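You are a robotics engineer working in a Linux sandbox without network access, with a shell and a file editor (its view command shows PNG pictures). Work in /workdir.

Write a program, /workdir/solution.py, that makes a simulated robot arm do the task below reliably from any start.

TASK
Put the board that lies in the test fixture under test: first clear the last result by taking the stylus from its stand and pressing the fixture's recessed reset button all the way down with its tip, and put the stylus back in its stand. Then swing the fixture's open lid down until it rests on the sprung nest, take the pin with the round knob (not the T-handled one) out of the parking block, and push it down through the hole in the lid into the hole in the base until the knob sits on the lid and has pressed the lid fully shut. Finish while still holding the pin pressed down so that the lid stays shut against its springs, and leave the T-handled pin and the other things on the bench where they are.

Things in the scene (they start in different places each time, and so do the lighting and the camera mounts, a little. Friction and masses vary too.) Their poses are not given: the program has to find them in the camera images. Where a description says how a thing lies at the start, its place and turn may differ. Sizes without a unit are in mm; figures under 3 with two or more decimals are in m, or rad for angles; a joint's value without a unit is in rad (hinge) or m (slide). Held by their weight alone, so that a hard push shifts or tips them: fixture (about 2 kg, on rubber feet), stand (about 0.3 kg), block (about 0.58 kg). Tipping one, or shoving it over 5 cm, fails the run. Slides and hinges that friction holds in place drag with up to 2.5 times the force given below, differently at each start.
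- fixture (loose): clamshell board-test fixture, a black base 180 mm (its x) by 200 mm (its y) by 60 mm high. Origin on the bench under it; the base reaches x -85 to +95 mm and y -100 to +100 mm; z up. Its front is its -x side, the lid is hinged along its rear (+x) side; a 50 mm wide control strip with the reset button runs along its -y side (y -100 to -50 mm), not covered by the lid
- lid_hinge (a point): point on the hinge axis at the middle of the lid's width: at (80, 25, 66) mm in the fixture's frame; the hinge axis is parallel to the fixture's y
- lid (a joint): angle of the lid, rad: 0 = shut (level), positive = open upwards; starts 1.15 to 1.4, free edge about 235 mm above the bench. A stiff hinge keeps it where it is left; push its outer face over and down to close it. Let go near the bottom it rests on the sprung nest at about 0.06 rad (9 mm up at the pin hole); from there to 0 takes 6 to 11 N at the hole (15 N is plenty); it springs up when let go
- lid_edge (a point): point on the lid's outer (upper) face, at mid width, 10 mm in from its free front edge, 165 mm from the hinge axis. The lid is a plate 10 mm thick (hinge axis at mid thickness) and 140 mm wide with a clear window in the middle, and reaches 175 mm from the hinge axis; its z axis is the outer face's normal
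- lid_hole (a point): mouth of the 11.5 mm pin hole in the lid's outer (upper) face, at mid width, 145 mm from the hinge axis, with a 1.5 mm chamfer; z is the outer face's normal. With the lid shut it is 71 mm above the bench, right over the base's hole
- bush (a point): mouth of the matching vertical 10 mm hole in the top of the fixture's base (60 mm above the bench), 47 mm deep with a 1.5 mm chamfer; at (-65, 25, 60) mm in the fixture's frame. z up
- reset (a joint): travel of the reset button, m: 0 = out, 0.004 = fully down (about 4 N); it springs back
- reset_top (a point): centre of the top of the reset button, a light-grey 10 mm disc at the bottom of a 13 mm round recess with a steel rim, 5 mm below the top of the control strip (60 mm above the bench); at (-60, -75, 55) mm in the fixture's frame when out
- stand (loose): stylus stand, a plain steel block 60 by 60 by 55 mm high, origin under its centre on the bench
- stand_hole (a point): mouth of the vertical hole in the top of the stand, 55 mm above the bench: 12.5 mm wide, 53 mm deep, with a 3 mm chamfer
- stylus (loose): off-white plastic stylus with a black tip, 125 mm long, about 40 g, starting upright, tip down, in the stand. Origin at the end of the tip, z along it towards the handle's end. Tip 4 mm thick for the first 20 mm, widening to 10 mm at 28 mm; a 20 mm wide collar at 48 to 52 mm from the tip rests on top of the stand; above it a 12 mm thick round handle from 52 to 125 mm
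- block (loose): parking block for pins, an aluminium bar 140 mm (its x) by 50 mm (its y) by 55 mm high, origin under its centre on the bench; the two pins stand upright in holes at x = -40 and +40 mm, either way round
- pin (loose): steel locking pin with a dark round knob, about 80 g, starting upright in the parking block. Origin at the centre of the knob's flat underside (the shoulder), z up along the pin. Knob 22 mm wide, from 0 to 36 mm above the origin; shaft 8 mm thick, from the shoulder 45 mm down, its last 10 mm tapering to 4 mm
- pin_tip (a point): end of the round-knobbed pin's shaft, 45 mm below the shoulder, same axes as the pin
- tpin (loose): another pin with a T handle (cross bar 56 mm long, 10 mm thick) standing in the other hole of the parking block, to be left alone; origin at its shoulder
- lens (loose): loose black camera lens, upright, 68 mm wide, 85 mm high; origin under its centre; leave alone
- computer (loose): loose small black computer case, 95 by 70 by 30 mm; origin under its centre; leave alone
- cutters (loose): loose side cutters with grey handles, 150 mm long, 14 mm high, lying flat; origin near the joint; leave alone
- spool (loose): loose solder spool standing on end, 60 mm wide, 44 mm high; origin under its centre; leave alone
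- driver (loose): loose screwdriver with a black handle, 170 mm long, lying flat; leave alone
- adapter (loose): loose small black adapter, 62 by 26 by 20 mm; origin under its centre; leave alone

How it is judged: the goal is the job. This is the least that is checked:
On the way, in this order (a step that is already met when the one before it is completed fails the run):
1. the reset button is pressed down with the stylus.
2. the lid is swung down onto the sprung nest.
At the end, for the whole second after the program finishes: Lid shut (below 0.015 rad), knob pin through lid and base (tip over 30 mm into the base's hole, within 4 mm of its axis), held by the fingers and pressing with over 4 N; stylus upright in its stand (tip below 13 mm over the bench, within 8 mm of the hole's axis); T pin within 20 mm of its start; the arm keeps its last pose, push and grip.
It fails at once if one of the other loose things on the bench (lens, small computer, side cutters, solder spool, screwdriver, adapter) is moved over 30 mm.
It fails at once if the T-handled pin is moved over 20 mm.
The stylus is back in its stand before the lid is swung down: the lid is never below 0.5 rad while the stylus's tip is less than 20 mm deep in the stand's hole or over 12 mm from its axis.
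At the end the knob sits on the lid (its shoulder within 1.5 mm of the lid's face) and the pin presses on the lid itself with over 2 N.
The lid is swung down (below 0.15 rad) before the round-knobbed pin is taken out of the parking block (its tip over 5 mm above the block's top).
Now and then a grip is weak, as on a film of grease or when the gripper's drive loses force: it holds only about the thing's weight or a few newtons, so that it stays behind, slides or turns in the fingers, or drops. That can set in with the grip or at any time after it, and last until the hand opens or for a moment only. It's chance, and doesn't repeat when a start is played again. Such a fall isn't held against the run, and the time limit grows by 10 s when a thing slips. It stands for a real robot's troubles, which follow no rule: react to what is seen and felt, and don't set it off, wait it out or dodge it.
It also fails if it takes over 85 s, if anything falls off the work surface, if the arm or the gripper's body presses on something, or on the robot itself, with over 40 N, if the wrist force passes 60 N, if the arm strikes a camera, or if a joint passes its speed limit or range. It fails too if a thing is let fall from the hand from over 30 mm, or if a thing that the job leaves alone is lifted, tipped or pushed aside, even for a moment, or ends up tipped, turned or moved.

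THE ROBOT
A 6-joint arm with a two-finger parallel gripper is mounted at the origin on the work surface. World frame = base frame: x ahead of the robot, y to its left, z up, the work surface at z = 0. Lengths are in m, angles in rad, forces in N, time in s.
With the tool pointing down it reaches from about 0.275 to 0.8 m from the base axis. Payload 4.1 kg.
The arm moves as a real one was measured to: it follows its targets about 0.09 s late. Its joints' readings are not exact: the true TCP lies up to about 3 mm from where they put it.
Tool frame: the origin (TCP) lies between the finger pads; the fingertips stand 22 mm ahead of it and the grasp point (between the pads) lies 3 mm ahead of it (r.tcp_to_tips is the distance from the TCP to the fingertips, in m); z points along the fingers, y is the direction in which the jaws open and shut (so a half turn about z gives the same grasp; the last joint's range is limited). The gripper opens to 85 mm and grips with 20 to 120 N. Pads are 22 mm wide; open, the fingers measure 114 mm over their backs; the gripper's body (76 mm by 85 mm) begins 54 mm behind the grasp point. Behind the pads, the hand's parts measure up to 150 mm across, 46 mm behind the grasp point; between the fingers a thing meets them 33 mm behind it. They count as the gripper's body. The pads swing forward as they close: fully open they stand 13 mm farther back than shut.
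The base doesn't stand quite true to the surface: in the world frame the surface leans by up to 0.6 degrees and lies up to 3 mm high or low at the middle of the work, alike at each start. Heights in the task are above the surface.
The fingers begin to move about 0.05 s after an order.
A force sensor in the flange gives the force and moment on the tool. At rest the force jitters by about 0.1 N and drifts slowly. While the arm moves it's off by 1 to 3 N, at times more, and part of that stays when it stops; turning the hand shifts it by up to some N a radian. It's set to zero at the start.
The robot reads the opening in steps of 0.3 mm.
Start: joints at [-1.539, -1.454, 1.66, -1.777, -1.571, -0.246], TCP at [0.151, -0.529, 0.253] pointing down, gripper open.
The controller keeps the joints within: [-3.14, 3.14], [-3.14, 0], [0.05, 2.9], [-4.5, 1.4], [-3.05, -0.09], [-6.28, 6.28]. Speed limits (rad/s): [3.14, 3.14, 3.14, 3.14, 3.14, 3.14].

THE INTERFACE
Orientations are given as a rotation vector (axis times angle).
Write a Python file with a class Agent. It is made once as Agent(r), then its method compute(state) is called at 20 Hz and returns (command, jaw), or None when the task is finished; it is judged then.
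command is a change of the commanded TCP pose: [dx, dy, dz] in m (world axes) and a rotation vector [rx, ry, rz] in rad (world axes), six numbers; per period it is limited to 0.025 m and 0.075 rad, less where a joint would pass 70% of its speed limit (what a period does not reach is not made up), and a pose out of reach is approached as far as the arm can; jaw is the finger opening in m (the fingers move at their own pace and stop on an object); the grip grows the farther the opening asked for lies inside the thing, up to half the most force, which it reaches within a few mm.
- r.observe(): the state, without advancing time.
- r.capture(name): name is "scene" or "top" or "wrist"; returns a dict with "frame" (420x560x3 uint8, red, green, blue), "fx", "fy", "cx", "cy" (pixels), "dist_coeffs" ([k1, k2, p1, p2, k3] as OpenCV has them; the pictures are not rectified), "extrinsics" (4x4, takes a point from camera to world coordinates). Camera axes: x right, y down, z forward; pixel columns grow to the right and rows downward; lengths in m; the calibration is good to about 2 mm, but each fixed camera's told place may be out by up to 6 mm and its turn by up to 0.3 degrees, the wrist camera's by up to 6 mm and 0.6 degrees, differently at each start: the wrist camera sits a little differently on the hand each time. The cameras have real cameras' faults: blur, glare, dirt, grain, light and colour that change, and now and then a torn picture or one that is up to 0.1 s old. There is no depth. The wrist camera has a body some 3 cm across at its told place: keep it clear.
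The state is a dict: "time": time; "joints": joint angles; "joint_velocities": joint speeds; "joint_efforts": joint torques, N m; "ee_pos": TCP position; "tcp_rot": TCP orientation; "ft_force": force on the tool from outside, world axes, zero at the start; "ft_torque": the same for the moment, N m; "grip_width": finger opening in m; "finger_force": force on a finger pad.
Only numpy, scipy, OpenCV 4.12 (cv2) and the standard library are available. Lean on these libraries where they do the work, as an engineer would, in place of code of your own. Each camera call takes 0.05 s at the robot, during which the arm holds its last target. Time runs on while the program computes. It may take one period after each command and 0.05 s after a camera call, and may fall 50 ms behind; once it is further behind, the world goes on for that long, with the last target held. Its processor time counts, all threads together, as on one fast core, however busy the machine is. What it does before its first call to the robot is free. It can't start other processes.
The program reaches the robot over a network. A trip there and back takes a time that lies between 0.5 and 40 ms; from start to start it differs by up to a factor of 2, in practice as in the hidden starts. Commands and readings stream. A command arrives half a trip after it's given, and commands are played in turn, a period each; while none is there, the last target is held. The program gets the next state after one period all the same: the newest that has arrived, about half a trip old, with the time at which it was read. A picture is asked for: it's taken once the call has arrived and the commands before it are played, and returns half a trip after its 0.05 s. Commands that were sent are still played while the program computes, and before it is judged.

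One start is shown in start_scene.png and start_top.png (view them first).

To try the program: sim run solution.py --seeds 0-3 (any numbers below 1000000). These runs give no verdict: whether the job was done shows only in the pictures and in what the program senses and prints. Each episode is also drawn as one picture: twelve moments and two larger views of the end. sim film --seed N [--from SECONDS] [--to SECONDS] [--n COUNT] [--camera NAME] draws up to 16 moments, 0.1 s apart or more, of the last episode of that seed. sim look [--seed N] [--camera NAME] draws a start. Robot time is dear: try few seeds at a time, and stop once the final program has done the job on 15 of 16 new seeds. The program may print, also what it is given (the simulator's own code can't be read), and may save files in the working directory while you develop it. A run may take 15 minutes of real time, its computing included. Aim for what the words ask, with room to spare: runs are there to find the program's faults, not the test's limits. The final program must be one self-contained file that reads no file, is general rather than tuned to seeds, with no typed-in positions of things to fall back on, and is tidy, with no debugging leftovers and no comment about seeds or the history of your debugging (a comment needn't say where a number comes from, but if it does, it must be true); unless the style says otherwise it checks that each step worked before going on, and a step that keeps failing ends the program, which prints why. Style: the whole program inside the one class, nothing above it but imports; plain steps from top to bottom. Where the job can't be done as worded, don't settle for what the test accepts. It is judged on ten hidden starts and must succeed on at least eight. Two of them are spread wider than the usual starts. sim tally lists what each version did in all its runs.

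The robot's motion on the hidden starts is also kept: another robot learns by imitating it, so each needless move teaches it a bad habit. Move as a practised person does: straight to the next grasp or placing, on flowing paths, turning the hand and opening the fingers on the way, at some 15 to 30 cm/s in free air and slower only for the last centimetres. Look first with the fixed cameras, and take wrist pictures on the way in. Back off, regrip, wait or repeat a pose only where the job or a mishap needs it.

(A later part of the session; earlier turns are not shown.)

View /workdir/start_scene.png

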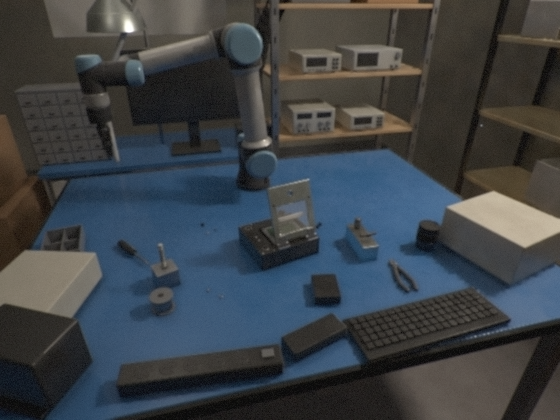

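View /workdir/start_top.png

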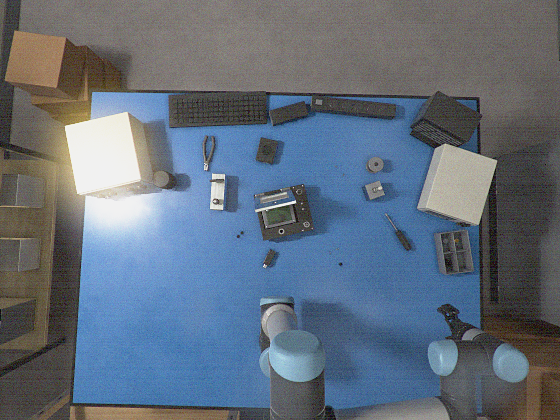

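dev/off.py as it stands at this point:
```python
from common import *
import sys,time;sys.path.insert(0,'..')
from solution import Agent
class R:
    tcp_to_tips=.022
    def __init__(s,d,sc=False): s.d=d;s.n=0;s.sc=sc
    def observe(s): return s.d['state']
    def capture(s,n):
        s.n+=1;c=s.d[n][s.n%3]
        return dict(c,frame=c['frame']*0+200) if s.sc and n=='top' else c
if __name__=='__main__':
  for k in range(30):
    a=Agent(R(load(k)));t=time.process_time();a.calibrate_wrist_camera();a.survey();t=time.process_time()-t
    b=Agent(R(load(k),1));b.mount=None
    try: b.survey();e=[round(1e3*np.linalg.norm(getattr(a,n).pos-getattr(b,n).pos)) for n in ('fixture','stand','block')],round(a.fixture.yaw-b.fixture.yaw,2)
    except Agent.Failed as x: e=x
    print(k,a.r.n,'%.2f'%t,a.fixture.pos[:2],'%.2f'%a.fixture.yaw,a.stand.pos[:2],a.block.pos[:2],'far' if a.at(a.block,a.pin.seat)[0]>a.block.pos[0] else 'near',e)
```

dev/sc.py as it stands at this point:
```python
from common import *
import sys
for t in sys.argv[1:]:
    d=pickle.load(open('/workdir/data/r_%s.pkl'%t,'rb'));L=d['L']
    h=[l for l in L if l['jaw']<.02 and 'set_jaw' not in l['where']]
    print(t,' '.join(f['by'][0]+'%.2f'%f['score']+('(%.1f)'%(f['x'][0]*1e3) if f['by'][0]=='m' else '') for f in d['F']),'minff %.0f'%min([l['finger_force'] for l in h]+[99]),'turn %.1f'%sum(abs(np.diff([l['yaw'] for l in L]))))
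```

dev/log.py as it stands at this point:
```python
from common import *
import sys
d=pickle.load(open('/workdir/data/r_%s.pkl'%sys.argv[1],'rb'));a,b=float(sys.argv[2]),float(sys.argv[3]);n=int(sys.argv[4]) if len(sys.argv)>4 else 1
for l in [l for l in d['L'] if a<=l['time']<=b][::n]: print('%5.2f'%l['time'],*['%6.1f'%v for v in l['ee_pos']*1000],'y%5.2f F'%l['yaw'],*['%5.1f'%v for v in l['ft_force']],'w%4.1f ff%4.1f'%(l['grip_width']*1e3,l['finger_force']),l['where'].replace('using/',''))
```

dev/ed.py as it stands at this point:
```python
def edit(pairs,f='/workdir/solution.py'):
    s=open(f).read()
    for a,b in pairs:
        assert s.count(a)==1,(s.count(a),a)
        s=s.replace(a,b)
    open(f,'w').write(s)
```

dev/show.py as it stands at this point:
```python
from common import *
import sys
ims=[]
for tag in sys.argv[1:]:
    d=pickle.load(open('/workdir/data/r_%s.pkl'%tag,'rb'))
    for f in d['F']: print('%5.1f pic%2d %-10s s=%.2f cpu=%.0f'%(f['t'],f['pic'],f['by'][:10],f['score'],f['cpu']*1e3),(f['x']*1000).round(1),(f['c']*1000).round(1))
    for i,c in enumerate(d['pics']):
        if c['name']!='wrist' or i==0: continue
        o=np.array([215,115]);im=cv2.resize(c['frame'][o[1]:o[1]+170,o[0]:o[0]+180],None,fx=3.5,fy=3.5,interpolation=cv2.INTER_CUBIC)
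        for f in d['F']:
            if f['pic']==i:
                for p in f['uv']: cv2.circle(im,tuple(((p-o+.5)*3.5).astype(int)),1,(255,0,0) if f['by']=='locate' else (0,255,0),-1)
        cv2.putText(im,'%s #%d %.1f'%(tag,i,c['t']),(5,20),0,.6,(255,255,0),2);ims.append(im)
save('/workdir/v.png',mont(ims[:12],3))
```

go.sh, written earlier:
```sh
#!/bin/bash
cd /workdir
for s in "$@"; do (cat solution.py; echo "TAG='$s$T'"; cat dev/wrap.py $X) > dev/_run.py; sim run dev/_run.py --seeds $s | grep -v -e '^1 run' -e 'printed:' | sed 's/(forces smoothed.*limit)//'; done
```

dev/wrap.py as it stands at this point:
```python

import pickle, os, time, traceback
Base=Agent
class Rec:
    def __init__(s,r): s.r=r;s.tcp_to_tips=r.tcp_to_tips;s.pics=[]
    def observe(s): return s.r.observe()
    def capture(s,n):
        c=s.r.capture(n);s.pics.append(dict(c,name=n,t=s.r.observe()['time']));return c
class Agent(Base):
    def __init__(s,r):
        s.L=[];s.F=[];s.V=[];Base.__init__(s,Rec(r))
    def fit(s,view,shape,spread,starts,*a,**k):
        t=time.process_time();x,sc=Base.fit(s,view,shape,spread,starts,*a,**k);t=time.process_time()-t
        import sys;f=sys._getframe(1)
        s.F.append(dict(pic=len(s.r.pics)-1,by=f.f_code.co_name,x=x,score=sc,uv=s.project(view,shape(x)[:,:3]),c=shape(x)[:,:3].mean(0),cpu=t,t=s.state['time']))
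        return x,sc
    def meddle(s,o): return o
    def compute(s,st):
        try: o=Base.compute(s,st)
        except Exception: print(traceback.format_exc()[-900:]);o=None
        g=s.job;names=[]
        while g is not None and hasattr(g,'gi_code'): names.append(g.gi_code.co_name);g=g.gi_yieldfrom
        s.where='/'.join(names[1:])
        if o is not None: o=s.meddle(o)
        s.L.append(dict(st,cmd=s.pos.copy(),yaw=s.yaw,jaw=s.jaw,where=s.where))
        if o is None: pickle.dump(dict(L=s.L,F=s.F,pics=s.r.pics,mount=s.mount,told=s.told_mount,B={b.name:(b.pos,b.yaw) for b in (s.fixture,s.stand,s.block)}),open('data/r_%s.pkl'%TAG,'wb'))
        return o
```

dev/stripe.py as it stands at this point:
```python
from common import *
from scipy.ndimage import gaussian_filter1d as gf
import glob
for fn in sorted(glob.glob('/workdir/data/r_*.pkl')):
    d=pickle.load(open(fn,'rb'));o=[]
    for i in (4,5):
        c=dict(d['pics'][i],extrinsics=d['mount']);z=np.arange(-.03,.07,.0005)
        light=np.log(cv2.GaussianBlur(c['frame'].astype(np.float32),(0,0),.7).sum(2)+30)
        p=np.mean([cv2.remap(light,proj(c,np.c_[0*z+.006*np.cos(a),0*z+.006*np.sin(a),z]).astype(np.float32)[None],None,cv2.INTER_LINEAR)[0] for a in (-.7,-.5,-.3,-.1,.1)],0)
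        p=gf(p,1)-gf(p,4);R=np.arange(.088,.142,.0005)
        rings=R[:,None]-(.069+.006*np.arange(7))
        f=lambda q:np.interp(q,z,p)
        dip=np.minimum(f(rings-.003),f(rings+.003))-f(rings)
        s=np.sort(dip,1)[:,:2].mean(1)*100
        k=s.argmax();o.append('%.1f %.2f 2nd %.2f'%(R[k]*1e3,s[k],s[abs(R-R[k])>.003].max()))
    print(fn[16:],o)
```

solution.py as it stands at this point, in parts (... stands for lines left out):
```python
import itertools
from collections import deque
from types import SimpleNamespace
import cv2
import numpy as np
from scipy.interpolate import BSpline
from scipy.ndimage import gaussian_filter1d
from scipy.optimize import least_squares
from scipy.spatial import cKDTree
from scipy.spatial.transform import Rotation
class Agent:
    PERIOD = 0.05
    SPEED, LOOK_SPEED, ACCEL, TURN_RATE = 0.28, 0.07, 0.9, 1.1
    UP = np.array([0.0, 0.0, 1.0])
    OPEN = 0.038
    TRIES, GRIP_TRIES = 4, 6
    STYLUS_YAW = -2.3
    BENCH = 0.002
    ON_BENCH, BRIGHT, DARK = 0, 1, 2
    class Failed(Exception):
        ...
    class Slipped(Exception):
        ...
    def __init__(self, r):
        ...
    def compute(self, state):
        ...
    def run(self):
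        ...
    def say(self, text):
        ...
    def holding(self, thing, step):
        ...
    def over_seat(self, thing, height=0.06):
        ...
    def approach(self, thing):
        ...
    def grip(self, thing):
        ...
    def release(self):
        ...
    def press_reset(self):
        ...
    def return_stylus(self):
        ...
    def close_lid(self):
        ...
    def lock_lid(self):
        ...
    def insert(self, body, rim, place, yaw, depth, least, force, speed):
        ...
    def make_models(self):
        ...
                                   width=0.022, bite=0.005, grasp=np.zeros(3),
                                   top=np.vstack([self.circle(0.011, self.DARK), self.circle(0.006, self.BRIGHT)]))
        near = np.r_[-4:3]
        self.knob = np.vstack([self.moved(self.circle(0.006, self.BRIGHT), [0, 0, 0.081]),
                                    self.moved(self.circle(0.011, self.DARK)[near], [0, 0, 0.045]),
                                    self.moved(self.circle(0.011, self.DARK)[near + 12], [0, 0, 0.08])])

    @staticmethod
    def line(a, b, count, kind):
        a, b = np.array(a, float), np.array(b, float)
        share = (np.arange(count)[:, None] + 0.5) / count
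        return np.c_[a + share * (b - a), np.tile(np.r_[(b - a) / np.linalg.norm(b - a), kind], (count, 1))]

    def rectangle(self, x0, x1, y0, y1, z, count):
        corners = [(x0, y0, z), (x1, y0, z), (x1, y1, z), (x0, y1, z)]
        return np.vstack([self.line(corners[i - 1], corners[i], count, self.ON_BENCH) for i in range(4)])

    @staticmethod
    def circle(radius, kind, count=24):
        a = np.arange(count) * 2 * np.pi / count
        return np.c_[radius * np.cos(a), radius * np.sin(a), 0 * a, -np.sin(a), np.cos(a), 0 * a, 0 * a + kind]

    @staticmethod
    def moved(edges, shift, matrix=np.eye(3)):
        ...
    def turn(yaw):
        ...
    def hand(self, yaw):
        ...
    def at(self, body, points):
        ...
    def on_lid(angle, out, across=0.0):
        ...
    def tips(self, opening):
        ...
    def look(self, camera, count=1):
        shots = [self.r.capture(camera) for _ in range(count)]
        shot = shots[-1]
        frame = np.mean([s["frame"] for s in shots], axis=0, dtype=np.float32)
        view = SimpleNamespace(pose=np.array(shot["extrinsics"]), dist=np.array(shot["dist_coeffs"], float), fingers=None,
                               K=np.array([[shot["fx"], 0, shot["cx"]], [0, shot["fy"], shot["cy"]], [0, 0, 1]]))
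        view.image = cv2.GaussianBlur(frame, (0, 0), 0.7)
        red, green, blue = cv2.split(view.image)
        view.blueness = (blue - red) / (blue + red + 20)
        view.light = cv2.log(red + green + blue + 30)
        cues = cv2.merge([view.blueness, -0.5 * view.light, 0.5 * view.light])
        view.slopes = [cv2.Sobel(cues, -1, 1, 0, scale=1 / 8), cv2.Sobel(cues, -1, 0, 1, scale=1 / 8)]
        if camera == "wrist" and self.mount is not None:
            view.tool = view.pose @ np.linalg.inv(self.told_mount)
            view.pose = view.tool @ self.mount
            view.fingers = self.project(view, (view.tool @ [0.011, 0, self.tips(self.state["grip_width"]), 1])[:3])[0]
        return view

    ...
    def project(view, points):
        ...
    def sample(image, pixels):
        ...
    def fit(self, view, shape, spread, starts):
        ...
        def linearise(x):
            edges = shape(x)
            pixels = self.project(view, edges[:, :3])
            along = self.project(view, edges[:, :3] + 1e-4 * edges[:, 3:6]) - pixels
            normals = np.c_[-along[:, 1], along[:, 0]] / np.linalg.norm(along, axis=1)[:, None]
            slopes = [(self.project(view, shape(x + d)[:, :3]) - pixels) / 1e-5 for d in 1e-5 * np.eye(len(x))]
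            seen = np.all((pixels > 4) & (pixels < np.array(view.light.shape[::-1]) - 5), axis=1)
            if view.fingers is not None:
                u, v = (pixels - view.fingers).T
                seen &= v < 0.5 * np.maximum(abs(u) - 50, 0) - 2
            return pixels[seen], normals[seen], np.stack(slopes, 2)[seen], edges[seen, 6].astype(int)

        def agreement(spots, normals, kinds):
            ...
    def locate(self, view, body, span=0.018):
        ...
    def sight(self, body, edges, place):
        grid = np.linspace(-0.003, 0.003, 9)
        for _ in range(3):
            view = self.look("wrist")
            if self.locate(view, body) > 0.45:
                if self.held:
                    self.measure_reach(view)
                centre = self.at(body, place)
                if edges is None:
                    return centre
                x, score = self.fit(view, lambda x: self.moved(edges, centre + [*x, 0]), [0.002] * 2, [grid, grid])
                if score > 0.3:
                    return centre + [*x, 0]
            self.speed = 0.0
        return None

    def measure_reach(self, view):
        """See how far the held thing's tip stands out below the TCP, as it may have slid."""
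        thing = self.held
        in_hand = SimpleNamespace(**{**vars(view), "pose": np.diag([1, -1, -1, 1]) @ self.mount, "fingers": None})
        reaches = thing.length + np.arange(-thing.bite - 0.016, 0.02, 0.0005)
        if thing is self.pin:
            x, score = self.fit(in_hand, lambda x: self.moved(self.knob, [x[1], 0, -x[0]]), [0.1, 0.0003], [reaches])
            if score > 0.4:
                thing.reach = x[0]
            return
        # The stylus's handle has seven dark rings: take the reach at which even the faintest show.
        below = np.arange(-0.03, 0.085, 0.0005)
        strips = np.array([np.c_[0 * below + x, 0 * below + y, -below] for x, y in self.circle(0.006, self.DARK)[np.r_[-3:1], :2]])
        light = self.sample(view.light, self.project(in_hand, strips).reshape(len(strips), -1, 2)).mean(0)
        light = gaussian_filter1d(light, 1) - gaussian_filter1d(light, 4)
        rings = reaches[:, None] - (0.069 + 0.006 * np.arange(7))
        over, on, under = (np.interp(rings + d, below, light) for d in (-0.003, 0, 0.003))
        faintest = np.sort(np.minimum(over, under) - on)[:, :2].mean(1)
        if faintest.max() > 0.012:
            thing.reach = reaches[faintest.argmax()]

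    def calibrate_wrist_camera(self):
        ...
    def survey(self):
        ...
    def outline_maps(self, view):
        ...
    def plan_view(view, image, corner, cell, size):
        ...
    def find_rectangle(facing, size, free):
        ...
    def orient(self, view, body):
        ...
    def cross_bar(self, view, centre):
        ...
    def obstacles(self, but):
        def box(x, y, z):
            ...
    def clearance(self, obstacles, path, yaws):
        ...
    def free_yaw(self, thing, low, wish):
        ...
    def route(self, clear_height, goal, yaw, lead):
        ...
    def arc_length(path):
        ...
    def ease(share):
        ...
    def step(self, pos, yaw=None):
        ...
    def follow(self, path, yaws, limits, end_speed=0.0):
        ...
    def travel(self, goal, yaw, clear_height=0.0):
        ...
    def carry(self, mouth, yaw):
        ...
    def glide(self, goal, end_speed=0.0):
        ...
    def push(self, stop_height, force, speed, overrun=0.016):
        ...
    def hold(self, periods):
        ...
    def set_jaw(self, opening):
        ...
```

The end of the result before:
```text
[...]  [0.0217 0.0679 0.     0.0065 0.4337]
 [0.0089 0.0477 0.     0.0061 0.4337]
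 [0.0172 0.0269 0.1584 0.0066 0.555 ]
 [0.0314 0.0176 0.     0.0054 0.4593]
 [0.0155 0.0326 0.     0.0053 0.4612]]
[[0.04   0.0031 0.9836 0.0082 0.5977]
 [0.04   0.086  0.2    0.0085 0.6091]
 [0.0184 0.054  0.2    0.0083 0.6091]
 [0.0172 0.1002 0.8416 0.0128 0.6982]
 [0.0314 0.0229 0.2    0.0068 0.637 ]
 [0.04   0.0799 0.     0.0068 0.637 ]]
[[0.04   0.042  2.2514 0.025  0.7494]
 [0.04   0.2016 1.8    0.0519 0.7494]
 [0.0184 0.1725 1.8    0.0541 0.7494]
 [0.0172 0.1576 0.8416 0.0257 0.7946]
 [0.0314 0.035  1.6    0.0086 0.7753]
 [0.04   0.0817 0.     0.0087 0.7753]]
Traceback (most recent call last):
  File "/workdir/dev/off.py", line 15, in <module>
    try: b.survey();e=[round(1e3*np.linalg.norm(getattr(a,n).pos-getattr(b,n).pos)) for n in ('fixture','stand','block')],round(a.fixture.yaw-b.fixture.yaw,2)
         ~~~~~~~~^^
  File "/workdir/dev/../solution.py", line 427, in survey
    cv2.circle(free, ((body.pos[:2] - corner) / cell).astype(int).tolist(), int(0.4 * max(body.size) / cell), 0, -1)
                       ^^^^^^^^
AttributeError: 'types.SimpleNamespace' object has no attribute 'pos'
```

```bash
cd /workdir/dev; sed -i -E 's/SimpleNamespace\(name="(fixture|stand|block)", /SimpleNamespace(name="\1", pos=np.zeros(3), yaw=0.0, /' ../solution.py; python3 off.py; cd ..; S="11 14 15 16 17 19 20 21 22 23"; dev/go.sh $S | grep -v drawn; python3 dev/sc.py $S
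```

```text
0 3 0.32 [ 0.5783 -0.07  ] -0.27 [ 0.4518 -0.355 ] [0.6035 0.238 ] near ([13, 10, 15], np.float64(0.0))
1 3 0.22 [0.5965 0.1344] 0.25 [0.503 0.406] [ 0.6249 -0.177 ] far ([17, 17, 19], np.float64(-0.0))
2 3 0.28 [ 0.5699 -0.0185] -0.23 [0.6296 0.2824] [ 0.5635 -0.3375] far ([2, 4, 5], np.float64(0.0))
3 3 0.24 [ 0.6375 -0.0007] 0.05 [ 0.6108 -0.28  ] [0.4849 0.3019] near ([7, 12, 10], np.float64(-0.01))
4 3 0.26 [0.5427 0.0911] -0.24 [ 0.4588 -0.2073] [0.4481 0.3963] far ([9, 2, 500], np.float64(-3.12))
5 3 0.22 [0.607  0.0222] -0.12 [ 0.4868 -0.2485] [0.4347 0.3638] far ([5, 8, 4], np.float64(-0.02))
6 3 0.24 [0.5799 0.0187] -0.07 [0.4112 0.2711] [ 0.5373 -0.2781] near ([4, 4, 8], np.float64(-0.01))
7 3 0.24 [ 0.5962 -0.0461] -0.15 [0.4953 0.3058] [ 0.5956 -0.3041] near ([260, 498, 5], np.float64(0.05))
8 3 0.25 [ 0.5363 -0.0572] 0.16 [ 0.4162 -0.3829] [0.567  0.1849] near ([16, 20, 20], np.float64(-0.01))
9 3 0.25 [0.6025 0.0029] 0.16 [0.3847 0.3586] [ 0.5258 -0.2031] near ([7, 841, 1], np.float64(-0.01))
10 3 0.24 [ 0.5348 -0.0247] -0.20 [ 0.4644 -0.2929] [0.5939 0.3042] far ([1, 12, 140], np.float64(1.57))
11 3 0.25 [ 0.575  -0.0022] -0.26 [ 0.4097 -0.421 ] [0.5584 0.1789] near ([7, 9, 9], np.float64(0.01))
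12 3 0.25 [0.5797 0.0758] -0.18 [0.6371 0.2722] [ 0.5753 -0.2848] near ([14, 15, 18], np.float64(-0.0))
13 3 0.22 [ 0.5287 -0.0068] -0.13 [ 0.4732 -0.4028] [0.6081 0.1619] near ([2, 171, 5], np.float64(-0.0))
14 3 0.26 [0.5553 0.0104] 0.21 [0.384  0.4213] [ 0.4996 -0.1666] far the block cannot be found
15 3 0.23 [0.4997 0.0062] -0.25 [ 0.5016 -0.2346] [0.4499 0.3711] near ([8, 12, 7], np.float64(0.01))
16 3 0.21 [0.5934 0.0778] -0.09 [0.5236 0.3962] [ 0.5571 -0.1652] near ([16, 809, 21], np.float64(-0.02))
17 3 0.22 [ 0.5911 -0.023 ] -0.07 [0.4811 0.1881] [ 0.3409 -0.3834] far the block cannot be found
18 3 0.22 [0.5798 0.0418] -0.23 [0.5099 0.3753] [ 0.6876 -0.1759] near ([9, 791, 12], np.float64(0.0))
19 3 0.22 [ 0.557  -0.0674] -0.24 [0.6672 0.2189] [ 0.4799 -0.3571] near ([8, 7, 8], np.float64(0.01))
20 3 0.20 [ 0.5614 -0.0618] 0.01 [0.4356 0.3097] [ 0.385  -0.3228] near ([8, 9, 12], np.float64(-0.0))
21 3 0.22 [ 0.5155 -0.0604] -0.23 [ 0.6332 -0.2304] [0.5196 0.3466] near ([8, 6, 12], np.float64(0.01))
22 3 0.22 [0.5613 0.0059] 0.08 [0.5383 0.3002] [ 0.5733 -0.2856] far ([271, 3, 8], np.float64(0.17))
23 3 0.21 [0.6317 0.0102] -0.22 [0.5155 0.2314] [ 0.4604 -0.3796] near ([9, 699, 10], np.float64(0.01))
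24 3 0.22 [ 0.6022 -0.0432] 0.01 [ 0.4572 -0.2302] [0.4671 0.3584] far ([14, 18, 18], np.float64(-0.01))
25 3 0.21 [ 0.5517 -0.1202] -0.07 [ 0.4642 -0.3102] [0.4439 0.2728] far the block cannot be found
26 3 0.21 [ 0.6202 -0.1437] 0.12 [0.5057 0.2445] [ 0.478  -0.3456] far ([14, 11, 20], np.float64(-0.01))
27 3 0.22 [0.5374 0.0216] -0.10 [0.4017 0.2969] [ 0.4971 -0.3182] far ([11, 482, 14], np.float64(0.03))
28 3 0.22 [ 0.4929 -0.0397] -0.25 [ 0.4221 -0.3074] [0.5577 0.244 ] near ([7, 274, 9], np.float64(0.01))
29 3 0.27 [ 0.5204 -0.0911] -0.13 [ 0.5257 -0.313 ] [0.5943 0.3043] near ([13, 15, 16], np.float64(0.0))
seed 11: ran (23.91 s, 0.31 s of it while the program computed)
  peaks : {'wrist_N': 31.12, 'joint_speed': 0.47}
    6.4 s: True beyond -2.6 reach 100.5
    10.0 s: True beyond -2.6 reach 100.5
    20.0 s: True beyond -19.2 reach 56.6
    20.2 s: gap 9.1 load 30.2
    20.2 s: the pin is not pressed home in a firm grip
    22.6 s: gap 16.1 load 28.3
    22.6 s: done: the pin holds the lid shut
seed 14: ran (25.37 s, 0.22 s of it while the program computed)
  peaks : {'wrist_N': 23.37, 'joint_speed': 0.41}
    9.4 s: True beyond 0.2 reach 100.0
    13.4 s: True beyond -3.2 reach 99.5
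    23.8 s: True beyond -1.8 reach 76.0
    24.1 s: gap 11.2 load 22.9
    24.1 s: done: the pin holds the lid shut
seed 15: ran (22.08 s, 0.24 s of it while the program computed)
  peaks : {'wrist_N': 21.25, 'joint_speed': 0.52}
    6.2 s: True beyond -1.4 reach 102.0
    9.5 s: True beyond -0.8 reach 102.0
    20.5 s: True beyond 1.5 reach 76.0
    20.8 s: gap 8.0 load 22.0
    20.8 s: done: the pin holds the lid shut
seed 16: ran (27.03 s, 0.26 s of it while the program computed)
  peaks : {'wrist_N': 21.33, 'joint_speed': 0.41}
    5.6 s: the grip on the stylus is weak
    10.9 s: True beyond 0.9 reach 99.5
    14.6 s: True beyond -3.2 reach 100.0
    25.5 s: True beyond -0.3 reach 76.0
    25.7 s: gap 9.8 load 21.4
    25.7 s: done: the pin holds the lid shut
seed 17: stopped at 21.09 s: the force at the wrist passed 60 N (21.09 s, 0.26 s of it while the program computed)
  peaks : {'wrist_N': 61.09, 'joint_speed': 0.42}
    4.9 s: the grip on the stylus is weak
    9.8 s: True beyond 0.7 reach 101.5
    13.3 s: True beyond -1.3 reach 101.5
seed 19: ran (24.69 s, 0.24 s of it while the program computed)
  peaks : {'wrist_N': 22.82, 'joint_speed': 0.41}
    8.6 s: True beyond -1.0 reach 99.5
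    12.3 s: True beyond -2.7 reach 100.0
    23.1 s: True beyond -1.3 reach 76.0
    23.4 s: gap 10.7 load 22.7
    23.4 s: done: the pin holds the lid shut
seed 20: ran (25.57 s, 0.23 s of it while the program computed)
  peaks : {'wrist_N': 22.8, 'joint_speed': 0.43}
    8.8 s: True beyond -0.6 reach 99.5
    12.7 s: True beyond -3.2 reach 99.5
    24.0 s: True beyond -0.8 reach 76.0
    24.3 s: gap 10.3 load 21.3
    24.3 s: done: the pin holds the lid shut
seed 21: ran (22.64 s, 0.26 s of it while the program computed)
  peaks : {'wrist_N': 23.74, 'joint_speed': 0.45}
    6.7 s: True beyond -1.1 reach 101.5
    10.1 s: True beyond -0.6 reach 102.0
    21.1 s: True beyond 1.5 reach 76.0
    21.3 s: gap 8.0 load 23.6
    21.3 s: done: the pin holds the lid shut
seed 22: ran (25.34 s, 0.26 s of it while the program computed)
  peaks : {'wrist_N': 23.87, 'joint_speed': 0.38}
    8.9 s: True beyond 1.6 reach 102.0
    12.8 s: True beyond -0.9 reach 102.0
    23.8 s: True beyond -0.8 reach 76.0
    24.0 s: gap 10.2 load 22.9
    24.0 s: done: the pin holds the lid shut
seed 23: ran (26.39 s, 0.26 s of it while the program computed)
  peaks : {'wrist_N': 25.21, 'joint_speed': 0.43}
    5.1 s: the grip on the stylus is weak
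    9.6 s: True beyond -0.5 reach 100.5
    12.9 s: True beyond -2.4 reach 100.5
    24.8 s: True beyond -0.7 reach 76.0
    25.1 s: gap 10.2 load 19.4
    25.1 s: done: the pin holds the lid shut
11 c0.96 l0.38 l0.92 l0.48 l0.62 l0.90 l0.86 l0.94 s0.81 l0.88 s0.97 l0.86 l0.98 l0.97 s0.56 l0.96 m0.44(56.6) s0.96 l0.62 s0.81 minff 58 turn 2.5
14 c0.97 l0.59 l0.40 l0.95 l0.53 l0.95 l0.93 l0.65 s0.95 l0.76 s0.99 l0.65 l0.91 l0.95 s0.74 l0.95 m0.26(64.4) s0.98 minff 58 turn 2.5
15 c0.97 l0.39 l0.95 l0.53 l0.68 l0.95 l0.95 l0.78 s0.52 l0.92 s0.99 l0.69 l0.82 l0.98 s0.70 l0.94 m0.16(62.8) s0.98 minff 58 turn 2.7
16 c0.98 l0.42 l0.94 l0.51 l0.69 l0.93 l0.94 l0.89 s0.86 l0.95 s0.99 l0.91 l0.97 l0.98 s0.76 l0.96 m0.00(0.0) s0.97 minff 8 turn 3.5
Traceback (most recent call last):
  File "/workdir/dev/sc.py", line 4, in <module>
    d=pickle.load(open('/workdir/data/r_%s.pkl'%t,'rb'));L=d['L']
                  ~~~~^^^^^^^^^^^^^^^^^^^^^^^^^^^^^^^^^
FileNotFoundError: [Errno 2] No such file or directory: '/workdir/data/r_17.pkl'
```

```bash
cd /workdir; sim film --seed 17 --from 19.5 --to 21.09 --n 9 --camera wrist; ls -t pics | head -1 | xargs -I{} cp pics/{} v.png; python3 dev/sc.py 19 20 21 22 23; python3 dev/log.py 16 5.3 7.2 2
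```

View /workdir/v.png

```text
picture: /workdir/pics/part_0_17.png
19 c0.98 l0.40 l0.93 l0.50 l0.66 l0.94 l0.95 l0.66 s0.92 l0.93 s0.99 l0.67 l0.96 l0.98 s0.80 l0.96 m0.24(60.4) s0.97 minff 58 turn 2.1
20 c0.84 l0.69 l0.42 l0.97 l0.51 l0.95 l0.95 l0.92 s0.79 l0.91 s0.97 l0.86 l0.98 l0.97 s0.62 l0.94 m0.36(63.0) s0.97 minff 58 turn 1.8
21 c0.98 l0.37 l0.95 l0.46 l0.72 l0.95 l0.96 l0.73 s0.68 l0.86 s0.99 l0.72 l0.96 l0.92 s0.72 l0.96 m0.27(59.1) s0.98 minff 58 turn 2.5
22 c0.98 l0.64 l0.37 l0.94 l0.51 l0.93 l0.96 l0.76 s0.97 l0.94 s0.98 l0.76 l0.96 l0.91 s0.70 l0.95 m0.30(60.9) s0.99 minff 58 turn 2.2
23 c0.98 l0.38 l0.87 l0.44 l0.59 l0.92 l0.93 l0.75 s0.78 l0.93 s0.99 l0.81 l0.90 l0.79 s0.59 l0.87 m0.00(0.0) s0.98 minff 3 turn 2.5
 5.33  525.0  403.8  111.6 y-2.39 F  -2.1   0.2   2.5 w11.1 ff27.1 holding/grip/set_jaw
 5.43  525.1  403.8  111.7 y-2.39 F  -2.3   0.6   1.9 w10.6 ff58.4 holding/press_reset/insert/travel/follow
 5.53  524.9  403.8  112.5 y-2.39 F  -2.6   1.0  -0.4 w10.6 ff58.3 holding/press_reset/insert/travel/follow
 5.63  524.8  403.8  118.1 y-2.39 F  -3.5   0.8  -1.5 w11.6 ff13.9 holding/push
 5.73  525.3  404.0  127.6 y-2.39 F  -2.0   0.9   1.3 w11.6 ff 7.6 holding/push
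 5.83  525.1  403.9  126.8 y-2.39 F  -2.6   0.7  -1.0 w11.6 ff 7.6 holding/push
 5.93  525.1  403.9  124.2 y-2.39 F  -2.2   1.0  -0.8 w11.6 ff 7.6 holding/push
 6.03  525.0  403.9  121.5 y-2.39 F  -2.0   1.2  -0.5 w11.6 ff 7.6 holding/push
 6.13  525.1  403.9  118.1 y-2.39 F  -3.4   0.5   0.1 w11.6 ff 7.6 holding/push
 6.23  525.0  403.8  115.0 y-2.39 F  -2.8   0.5  -0.6 w11.6 ff 7.6 holding/push
 6.33  525.0  403.8  113.6 y-2.39 F  -2.7   0.4   0.2 w11.6 ff 7.6 holding/push
 6.43  525.0  403.9  112.8 y-2.39 F  -3.1   0.3   0.0 w11.6 ff 7.6 holding/push
 6.53  525.0  403.9  112.1 y-2.39 F  -2.7   0.8  -0.2 w11.6 ff 7.6 holding/release/set_jaw
 6.63  525.0  403.8  111.6 y-2.39 F  -3.1   0.8  -0.4 w16.4 ff 0.0 holding/release/set_jaw
 6.73  525.0  403.9  111.6 y-2.39 F  -2.6   0.7  -0.1 w31.2 ff 0.0 holding/release/set_jaw
 6.83  525.0  403.9  111.6 y-2.39 F  -2.7   0.7  -0.1 w38.0 ff 0.0 holding/grip/set_jaw
 6.93  525.1  403.9  111.6 y-2.39 F  -3.0   1.0   0.1 w33.3 ff 0.0 holding/grip/set_jaw
 7.03  525.1  403.9  111.6 y-2.39 F  -2.5   0.7   0.1 w18.5 ff 0.0 holding/grip/set_jaw
 7.13  525.1  403.8  111.7 y-2.39 F  -2.7   0.8   1.2 w10.6 ff58.3 holding/grip/set_jaw
```

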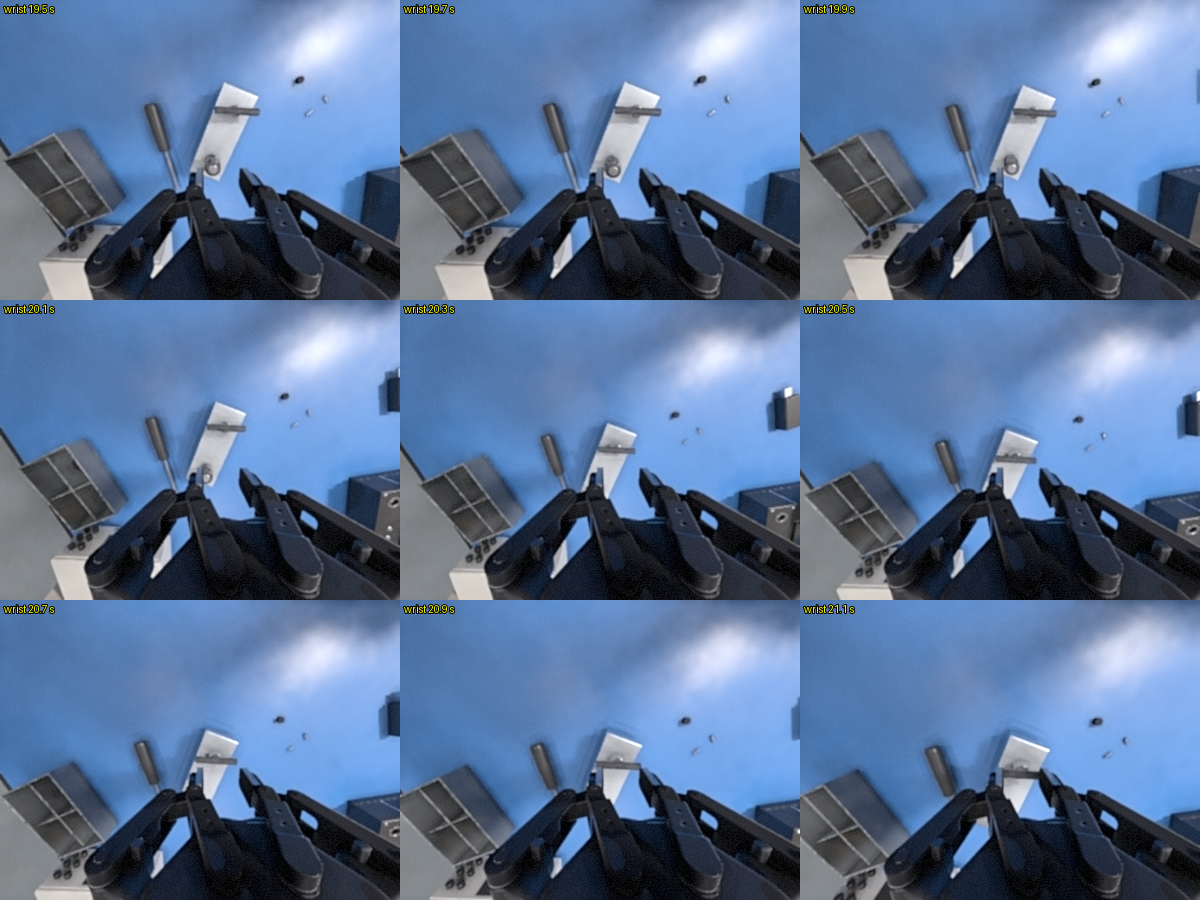

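```bash
cd /workdir/dev; python3 - <<'E'
from ed import edit
edit([
("""            view.fingers = self.project(view, (view.tool @ [0.011, 0, self.tips(self.state["grip_width"]), 1])[:3])[0]
""","""            view.hand = self.hand_outline(view)
"""),
("""            view.tool = view.pose @ np.linalg.inv(self.told_mount)
            view.pose = view.tool @ self.mount
""","""            view.pose = view.pose @ np.linalg.inv(self.told_mount) @ self.mount
"""),
("fingers=None,","hand=None,"),('"fingers": None','"hand": None'),
("""            if view.fingers is not None:
                u, v = (pixels - view.fingers).T
                seen &= v < 0.5 * np.maximum(abs(u) - 50, 0) - 2
""","""            if view.hand is not None:
                seen &= self.sample(view.hand, pixels[None])[0] == 0
"""),
("""    @staticmethod
    def project(""",'''    def hand_outline(self, view):
        """Mask of the part of a wrist picture that the hand, and what it holds, may hide."""
        half, tips = self.state["grip_width"] / 2, self.tips(self.state["grip_width"])
        side = np.array([(0.02, 0.09, -0.08), (0.02, half + 0.04, -0.03), (0.012, half + 0.011, tips), (0.012, half - 0.001, tips),
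                         (-0.011, half - 0.001, tips), (0.02, 0.011, -0.04)])[:4 if self.held else 6]
        corners = self.project(SimpleNamespace(K=view.K, dist=view.dist, pose=self.mount), np.r_[side * [1, -1, 1], side[::-1]])
        mask = np.zeros(view.light.shape, np.uint8)
        return cv2.fillPoly(mask, [np.r_[corners, [mask.shape[::-1], (0, len(mask))]].astype(np.int32)], 255)

    @staticmethod
    def project('''),
("""[x[1], 0, -x[0]]), [0.1, 0.0003], [reaches])
            if score > 0.4:
                thing.reach = x[0]""","""[x[1], 0, -thing.reach - x[0]]),
                                [0.05, 0.0003], [reaches - thing.reach])
            if score > 0.5:
                thing.reach += x[0]"""),
])
edit([("if o is None: pickle","if o is None or abs(st['ft_force']).max()>36: pickle")],'/workdir/dev/wrap.py')
E
cat > knob.py <<'E'
from off import *
import glob
ims=[]
for fn in sorted(glob.glob('/workdir/data/r_*.pkl')):
    d=pickle.load(open(fn,'rb'));a=Agent(R(load(0)));a.mount=d['mount'];a.told_mount=d['told']
    fs=[f for f in d['F'] if f['by']=='sight' and abs(f['c'][2]-.093)<.005]
    if not fs: continue
    def view(f):
        a.r.capture=lambda n:d['pics'][f['pic']];a.state=min(d['L'],key=lambda l:abs(l['time']-f['t']));return a.look('wrist')
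    f=fs[0];v=view(f);a.block.pos,a.block.yaw=d['B']['block'];l=a.locate(v,a.block);g=np.linspace(-.003,.003,9);o=[]
    for c in sorted([a.at(a.block,[x,0,.091]) for x in (-.04,.04)],key=lambda c:np.linalg.norm(c-f['c'])):
        o+=[a.fit(v,lambda x:a.moved(a.pin.top,c+[*x,0]),[.002]*2,[g,g])[1],a.cross_bar(v,c)]
    im=v.image.copy();im[cv2.Canny(v.hand,9,9)>0]=(255,0,0);ims.append(im[100:400,130:530])
    f=[f for f in d['F'] if f['by']=='sight' and abs(f['c'][2]-.082)<.004]
    if f: a.held=a.pin;a.pin.reach=.0761;v=view(f[0]);a.measure_reach(v)
    print(fn[16:],'%.2f'%l,np.round(o,2),'%.1f'%(a.pin.reach*1e3) if f else '')
save('../v.png',mont(ims[:20],5))
E
python3 knob.py
```

View /workdir/v.png

```text
0.pkl 0.88 [0.76 0.3  0.   0.45] 76.1
1.pkl 0.99 [0.78 0.21 0.   0.37] 76.1
11.pkl 0.98 [0.81 0.24 0.   0.54] 75.3
12.pkl 0.66 [0.84 0.18 0.25 0.88] 76.1
13.pkl 0.99 [0.78 0.29 0.   0.72] 74.8
14.pkl 0.81 [0.76 0.3  0.24 0.28] 76.9
15.pkl 0.95 [0.81 0.19 0.   0.33] 75.4
16.pkl 0.98 [0.85 0.29 0.   0.34] 76.6
18.pkl 0.98 [0.95 0.2  0.   0.16] 76.1
19.pkl 0.98 [0.82 0.37 0.   0.66] 76.0
2.pkl 0.98 [0.8  0.27 0.   0.44] 76.1
20.pkl 0.97 [0.8  0.28 0.   0.55] 77.0
21.pkl 0.81 [0.68 0.46 0.   0.53] 74.8
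22.pkl 0.73 [0.64 0.41 0.18 0.44] 76.9
23.pkl 0.73 [0.52 0.25 0.   0.38] 76.2
24.pkl 0.72 [0.56 0.16 0.19 0.38] 73.7
3.pkl 0.95 [0.79 0.27 0.2  0.58] 76.1
4.pkl 0.87 [0.94 0.31 0.   0.81] 76.1
5.pkl 0.96 [0.88 0.26 0.   0.87] 76.1
6.pkl 0.98 [0.91 0.22 0.   0.4 ] 76.5
9.pkl 0.98 [0.78 0.17 0.   0.32] 75.4
```

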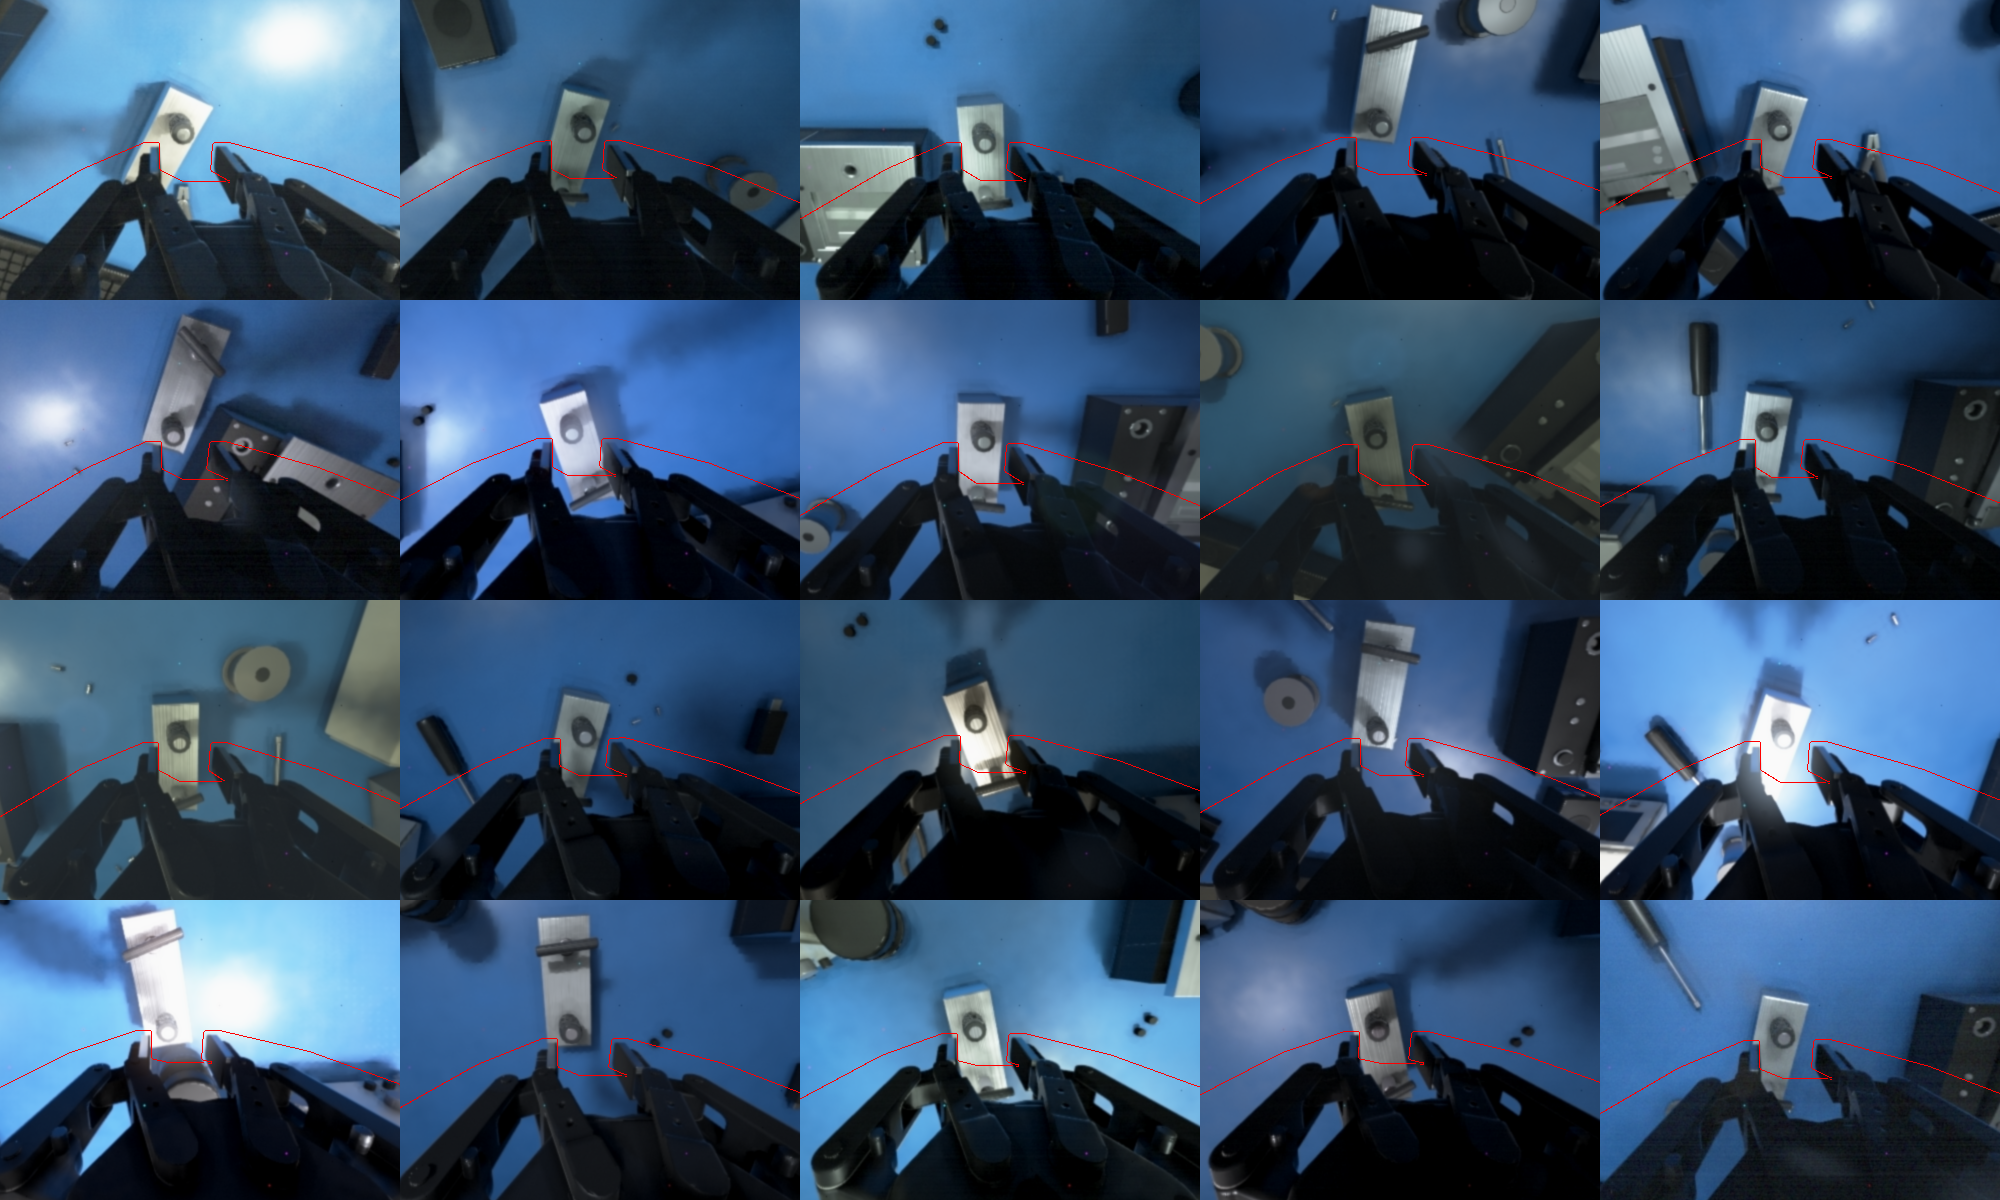

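```bash
cd /workdir/dev; sed -i 's/if score > 0.3:/if score > 0.42:/' ../solution.py; ./go.sh 17; python3 show.py 17 | tail -12; sed -i 's/v=view(f\[0\])/v=view(f[-1])/' knob.py; python3 knob.py | head -5; cat > size.py <<'E'
from off import *
import glob
for fn in sorted(glob.glob('/workdir/data/r_*.pkl')):
    d=pickle.load(open(fn,'rb'));a=Agent(R(load(0)));a.mount=d['mount'];a.told_mount=d['told'];o=[]
    def view(f):
        a.r.capture=lambda n:d['pics'][f['pic']];a.state=min(d['L'],key=lambda l:abs(l['time']-f['t']));return a.look('wrist')
    for n,z,(sx,sy) in (('block',.093,(.07,.025)),('stand',.134,(.03,.03))):
        fs=[f for f in d['F'] if f['by']=='sight' and abs(f['c'][2]-z)<.005]
        if not fs: continue
        v=view(fs[0]);p,y=d['B'][n];g=np.linspace(-.003,.003,7)
        x,s=a.fit(v,lambda x:a.moved(a.rectangle(-sx-x[3]-.001,sx+x[3]+.001,-sy-x[4]-.001,sy+x[4]+.001,.055,20),np.r_[p[:2]+x[:2],.002],a.turn(y+x[2]).as_matrix()),[.01,.01,.05,.005,.005],[g,g])
        o+=[p[1],*(x[3:]*1e3+1),s,fs[0]['score']]
    print(fn[16:].ljust(8),np.round(o,2))
E
python3 size.py
```

```text
seed 17: ran (24.62 s, 0.23 s of it while the program computed)
  peaks : {'wrist_N': 22.38, 'joint_speed': 0.42}
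    7.8 s: True beyond -0.5 reach 100.5
    11.2 s: True beyond -2.1 reach 100.5
    23.1 s: True beyond -1.2 reach 75.8
    23.3 s: gap 10.5 load 21.6
    23.3 s: done: the pin holds the lid shut
seed 17 drawn, picture: /workdir/pics/film_61_17.png
  0.0 pic 2 locate     s=0.95 cpu=8 [ -0.9  -0.8  -0.  -41.6] [481.1 188.2  57. ]
  3.6 pic 3 locate     s=0.68 cpu=8 [  7.3  -2.9   0.4 -38.1] [488.4 185.2  57.4]
  3.6 pic 3 sight      s=0.75 cpu=4 [-1.3 -0.4] [487.1 184.8 134.4]
  6.5 pic 4 locate     s=0.89 cpu=11 [  9.5  -4.4   0.6 -19.1] [579.5 -34.9  62.7]
  6.5 pic 4 sight      s=0.99 cpu=4 [ 0.1 -0.3] [534.1 -97.   62.7]
  9.5 pic 5 locate     s=0.65 cpu=12 [ 0.1  0.1  0.2 -2.5] [488.5 185.3  57.6]
 15.4 pic 6 locate     s=0.96 cpu=12 [-2.5  0.3 -0.   8.6] [556.2 -42.5  74. ]
 17.4 pic 7 locate     s=0.80 cpu=8 [  8.7  -7.2   0.3 -10.7] [ 349.6 -390.6   57.2]
 17.4 pic 7 sight      s=0.81 cpu=4 [-1.6  0.8] [ 379.9 -413.8   93.2]
 20.6 pic 8 locate     s=0.97 cpu=8 [ 0.3  0.5  0.3 -0.9] [556.4 -42.   74.3]
 20.6 pic 8 measure_re s=0.63 cpu=4 [-0.2  0.1] [ 0.1 -0.  -1.6]
 20.6 pic 8 sight      s=0.87 cpu=8 [ 0.4 -0.3] [536.6   3.2  82.6]
0.pkl 0.88 [0.76 0.3  0.   0.45] 74.2
1.pkl 0.99 [0.78 0.21 0.   0.37] 75.3
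11.pkl 0.98 [0.81 0.24 0.   0.54] 75.3
12.pkl 0.66 [0.84 0.18 0.25 0.88] 80.5
13.pkl 0.99 [0.78 0.29 0.   0.72] 74.8
0.pkl    [ 0.24  0.84  0.6   0.93  0.75 -0.36  0.62 -1.01  0.89  0.79]
1.pkl    [-0.19  0.85  0.19  0.98  0.82  0.4  -1.14  0.56  0.92  0.64]
11.pkl   [ 0.18  0.78  0.39  0.97  0.56 -0.42 -0.45  0.11  0.9   0.81]
12.pkl   [-0.29 -1.64  0.3   0.91  0.83  0.27 -0.75  0.59  0.88  0.87]
13.pkl   [ 0.16  0.77  0.52  0.98  0.78 -0.4  -1.55  0.26  0.93  0.7 ]
14.pkl   [-0.17 -1.34  0.3   0.91  0.74  0.42 -1.16  0.6   0.88  0.95]
15.pkl   [ 0.37  0.79  0.57  0.98  0.7  -0.24 -1.47  0.21  0.91  0.52]
16.pkl   [-0.16  0.79  0.32  0.98  0.76  0.4   0.55 -0.58  0.89  0.86]
17.pkl   [-0.39 -1.39  0.25  0.88  0.81  0.19 -1.39  0.52  0.89  0.75]
18.pkl   [-0.18  0.79  0.23  0.98  0.93  0.38 -0.24  0.55  0.89  0.91]
19.pkl   [-0.36  0.79  0.16  0.96  0.8   0.22  0.44 -1.23  0.89  0.92]
2.pkl    [-0.34  0.88  0.15  0.97  0.56  0.28  0.62 -1.48  0.87  0.95]
20.pkl   [-0.32  0.79  0.32  0.97  0.62  0.32 -0.81  0.57  0.86  0.79]
21.pkl   [ 0.34  0.79  0.55  0.83  0.72 -0.23 -1.18  0.19  0.92  0.68]
22.pkl   [-0.28 -1.5   0.37  0.93  0.7   0.31  0.51 -0.98  0.88  0.97]
23.pkl   [-0.38  0.76  1.28  0.92  0.59  0.24 -1.04  0.81  0.9   0.78]
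24.pkl   [ 0.35  0.37  0.93  0.84  0.56 -0.24 -0.58  0.76  0.96  0.48]
3.pkl    [ 0.31 -0.4   0.42  0.94  0.74 -0.27 -1.08  0.32  0.87  0.92]
4.pkl    [ 0.4   0.87  0.59  0.98  0.9  -0.21 -0.81  0.28  0.9   0.63]
5.pkl    [ 0.37  0.87  0.48  0.98  0.74 -0.25  0.27 -1.51  0.89  0.88]
6.pkl    [-0.28  0.78  0.3   0.97  0.89  0.28 -0.01  0.53  0.87  0.96]
9.pkl    [-0.2   0.79  0.28  0.98  0.8   0.36  0.59 -1.33  0.87  0.77]
```

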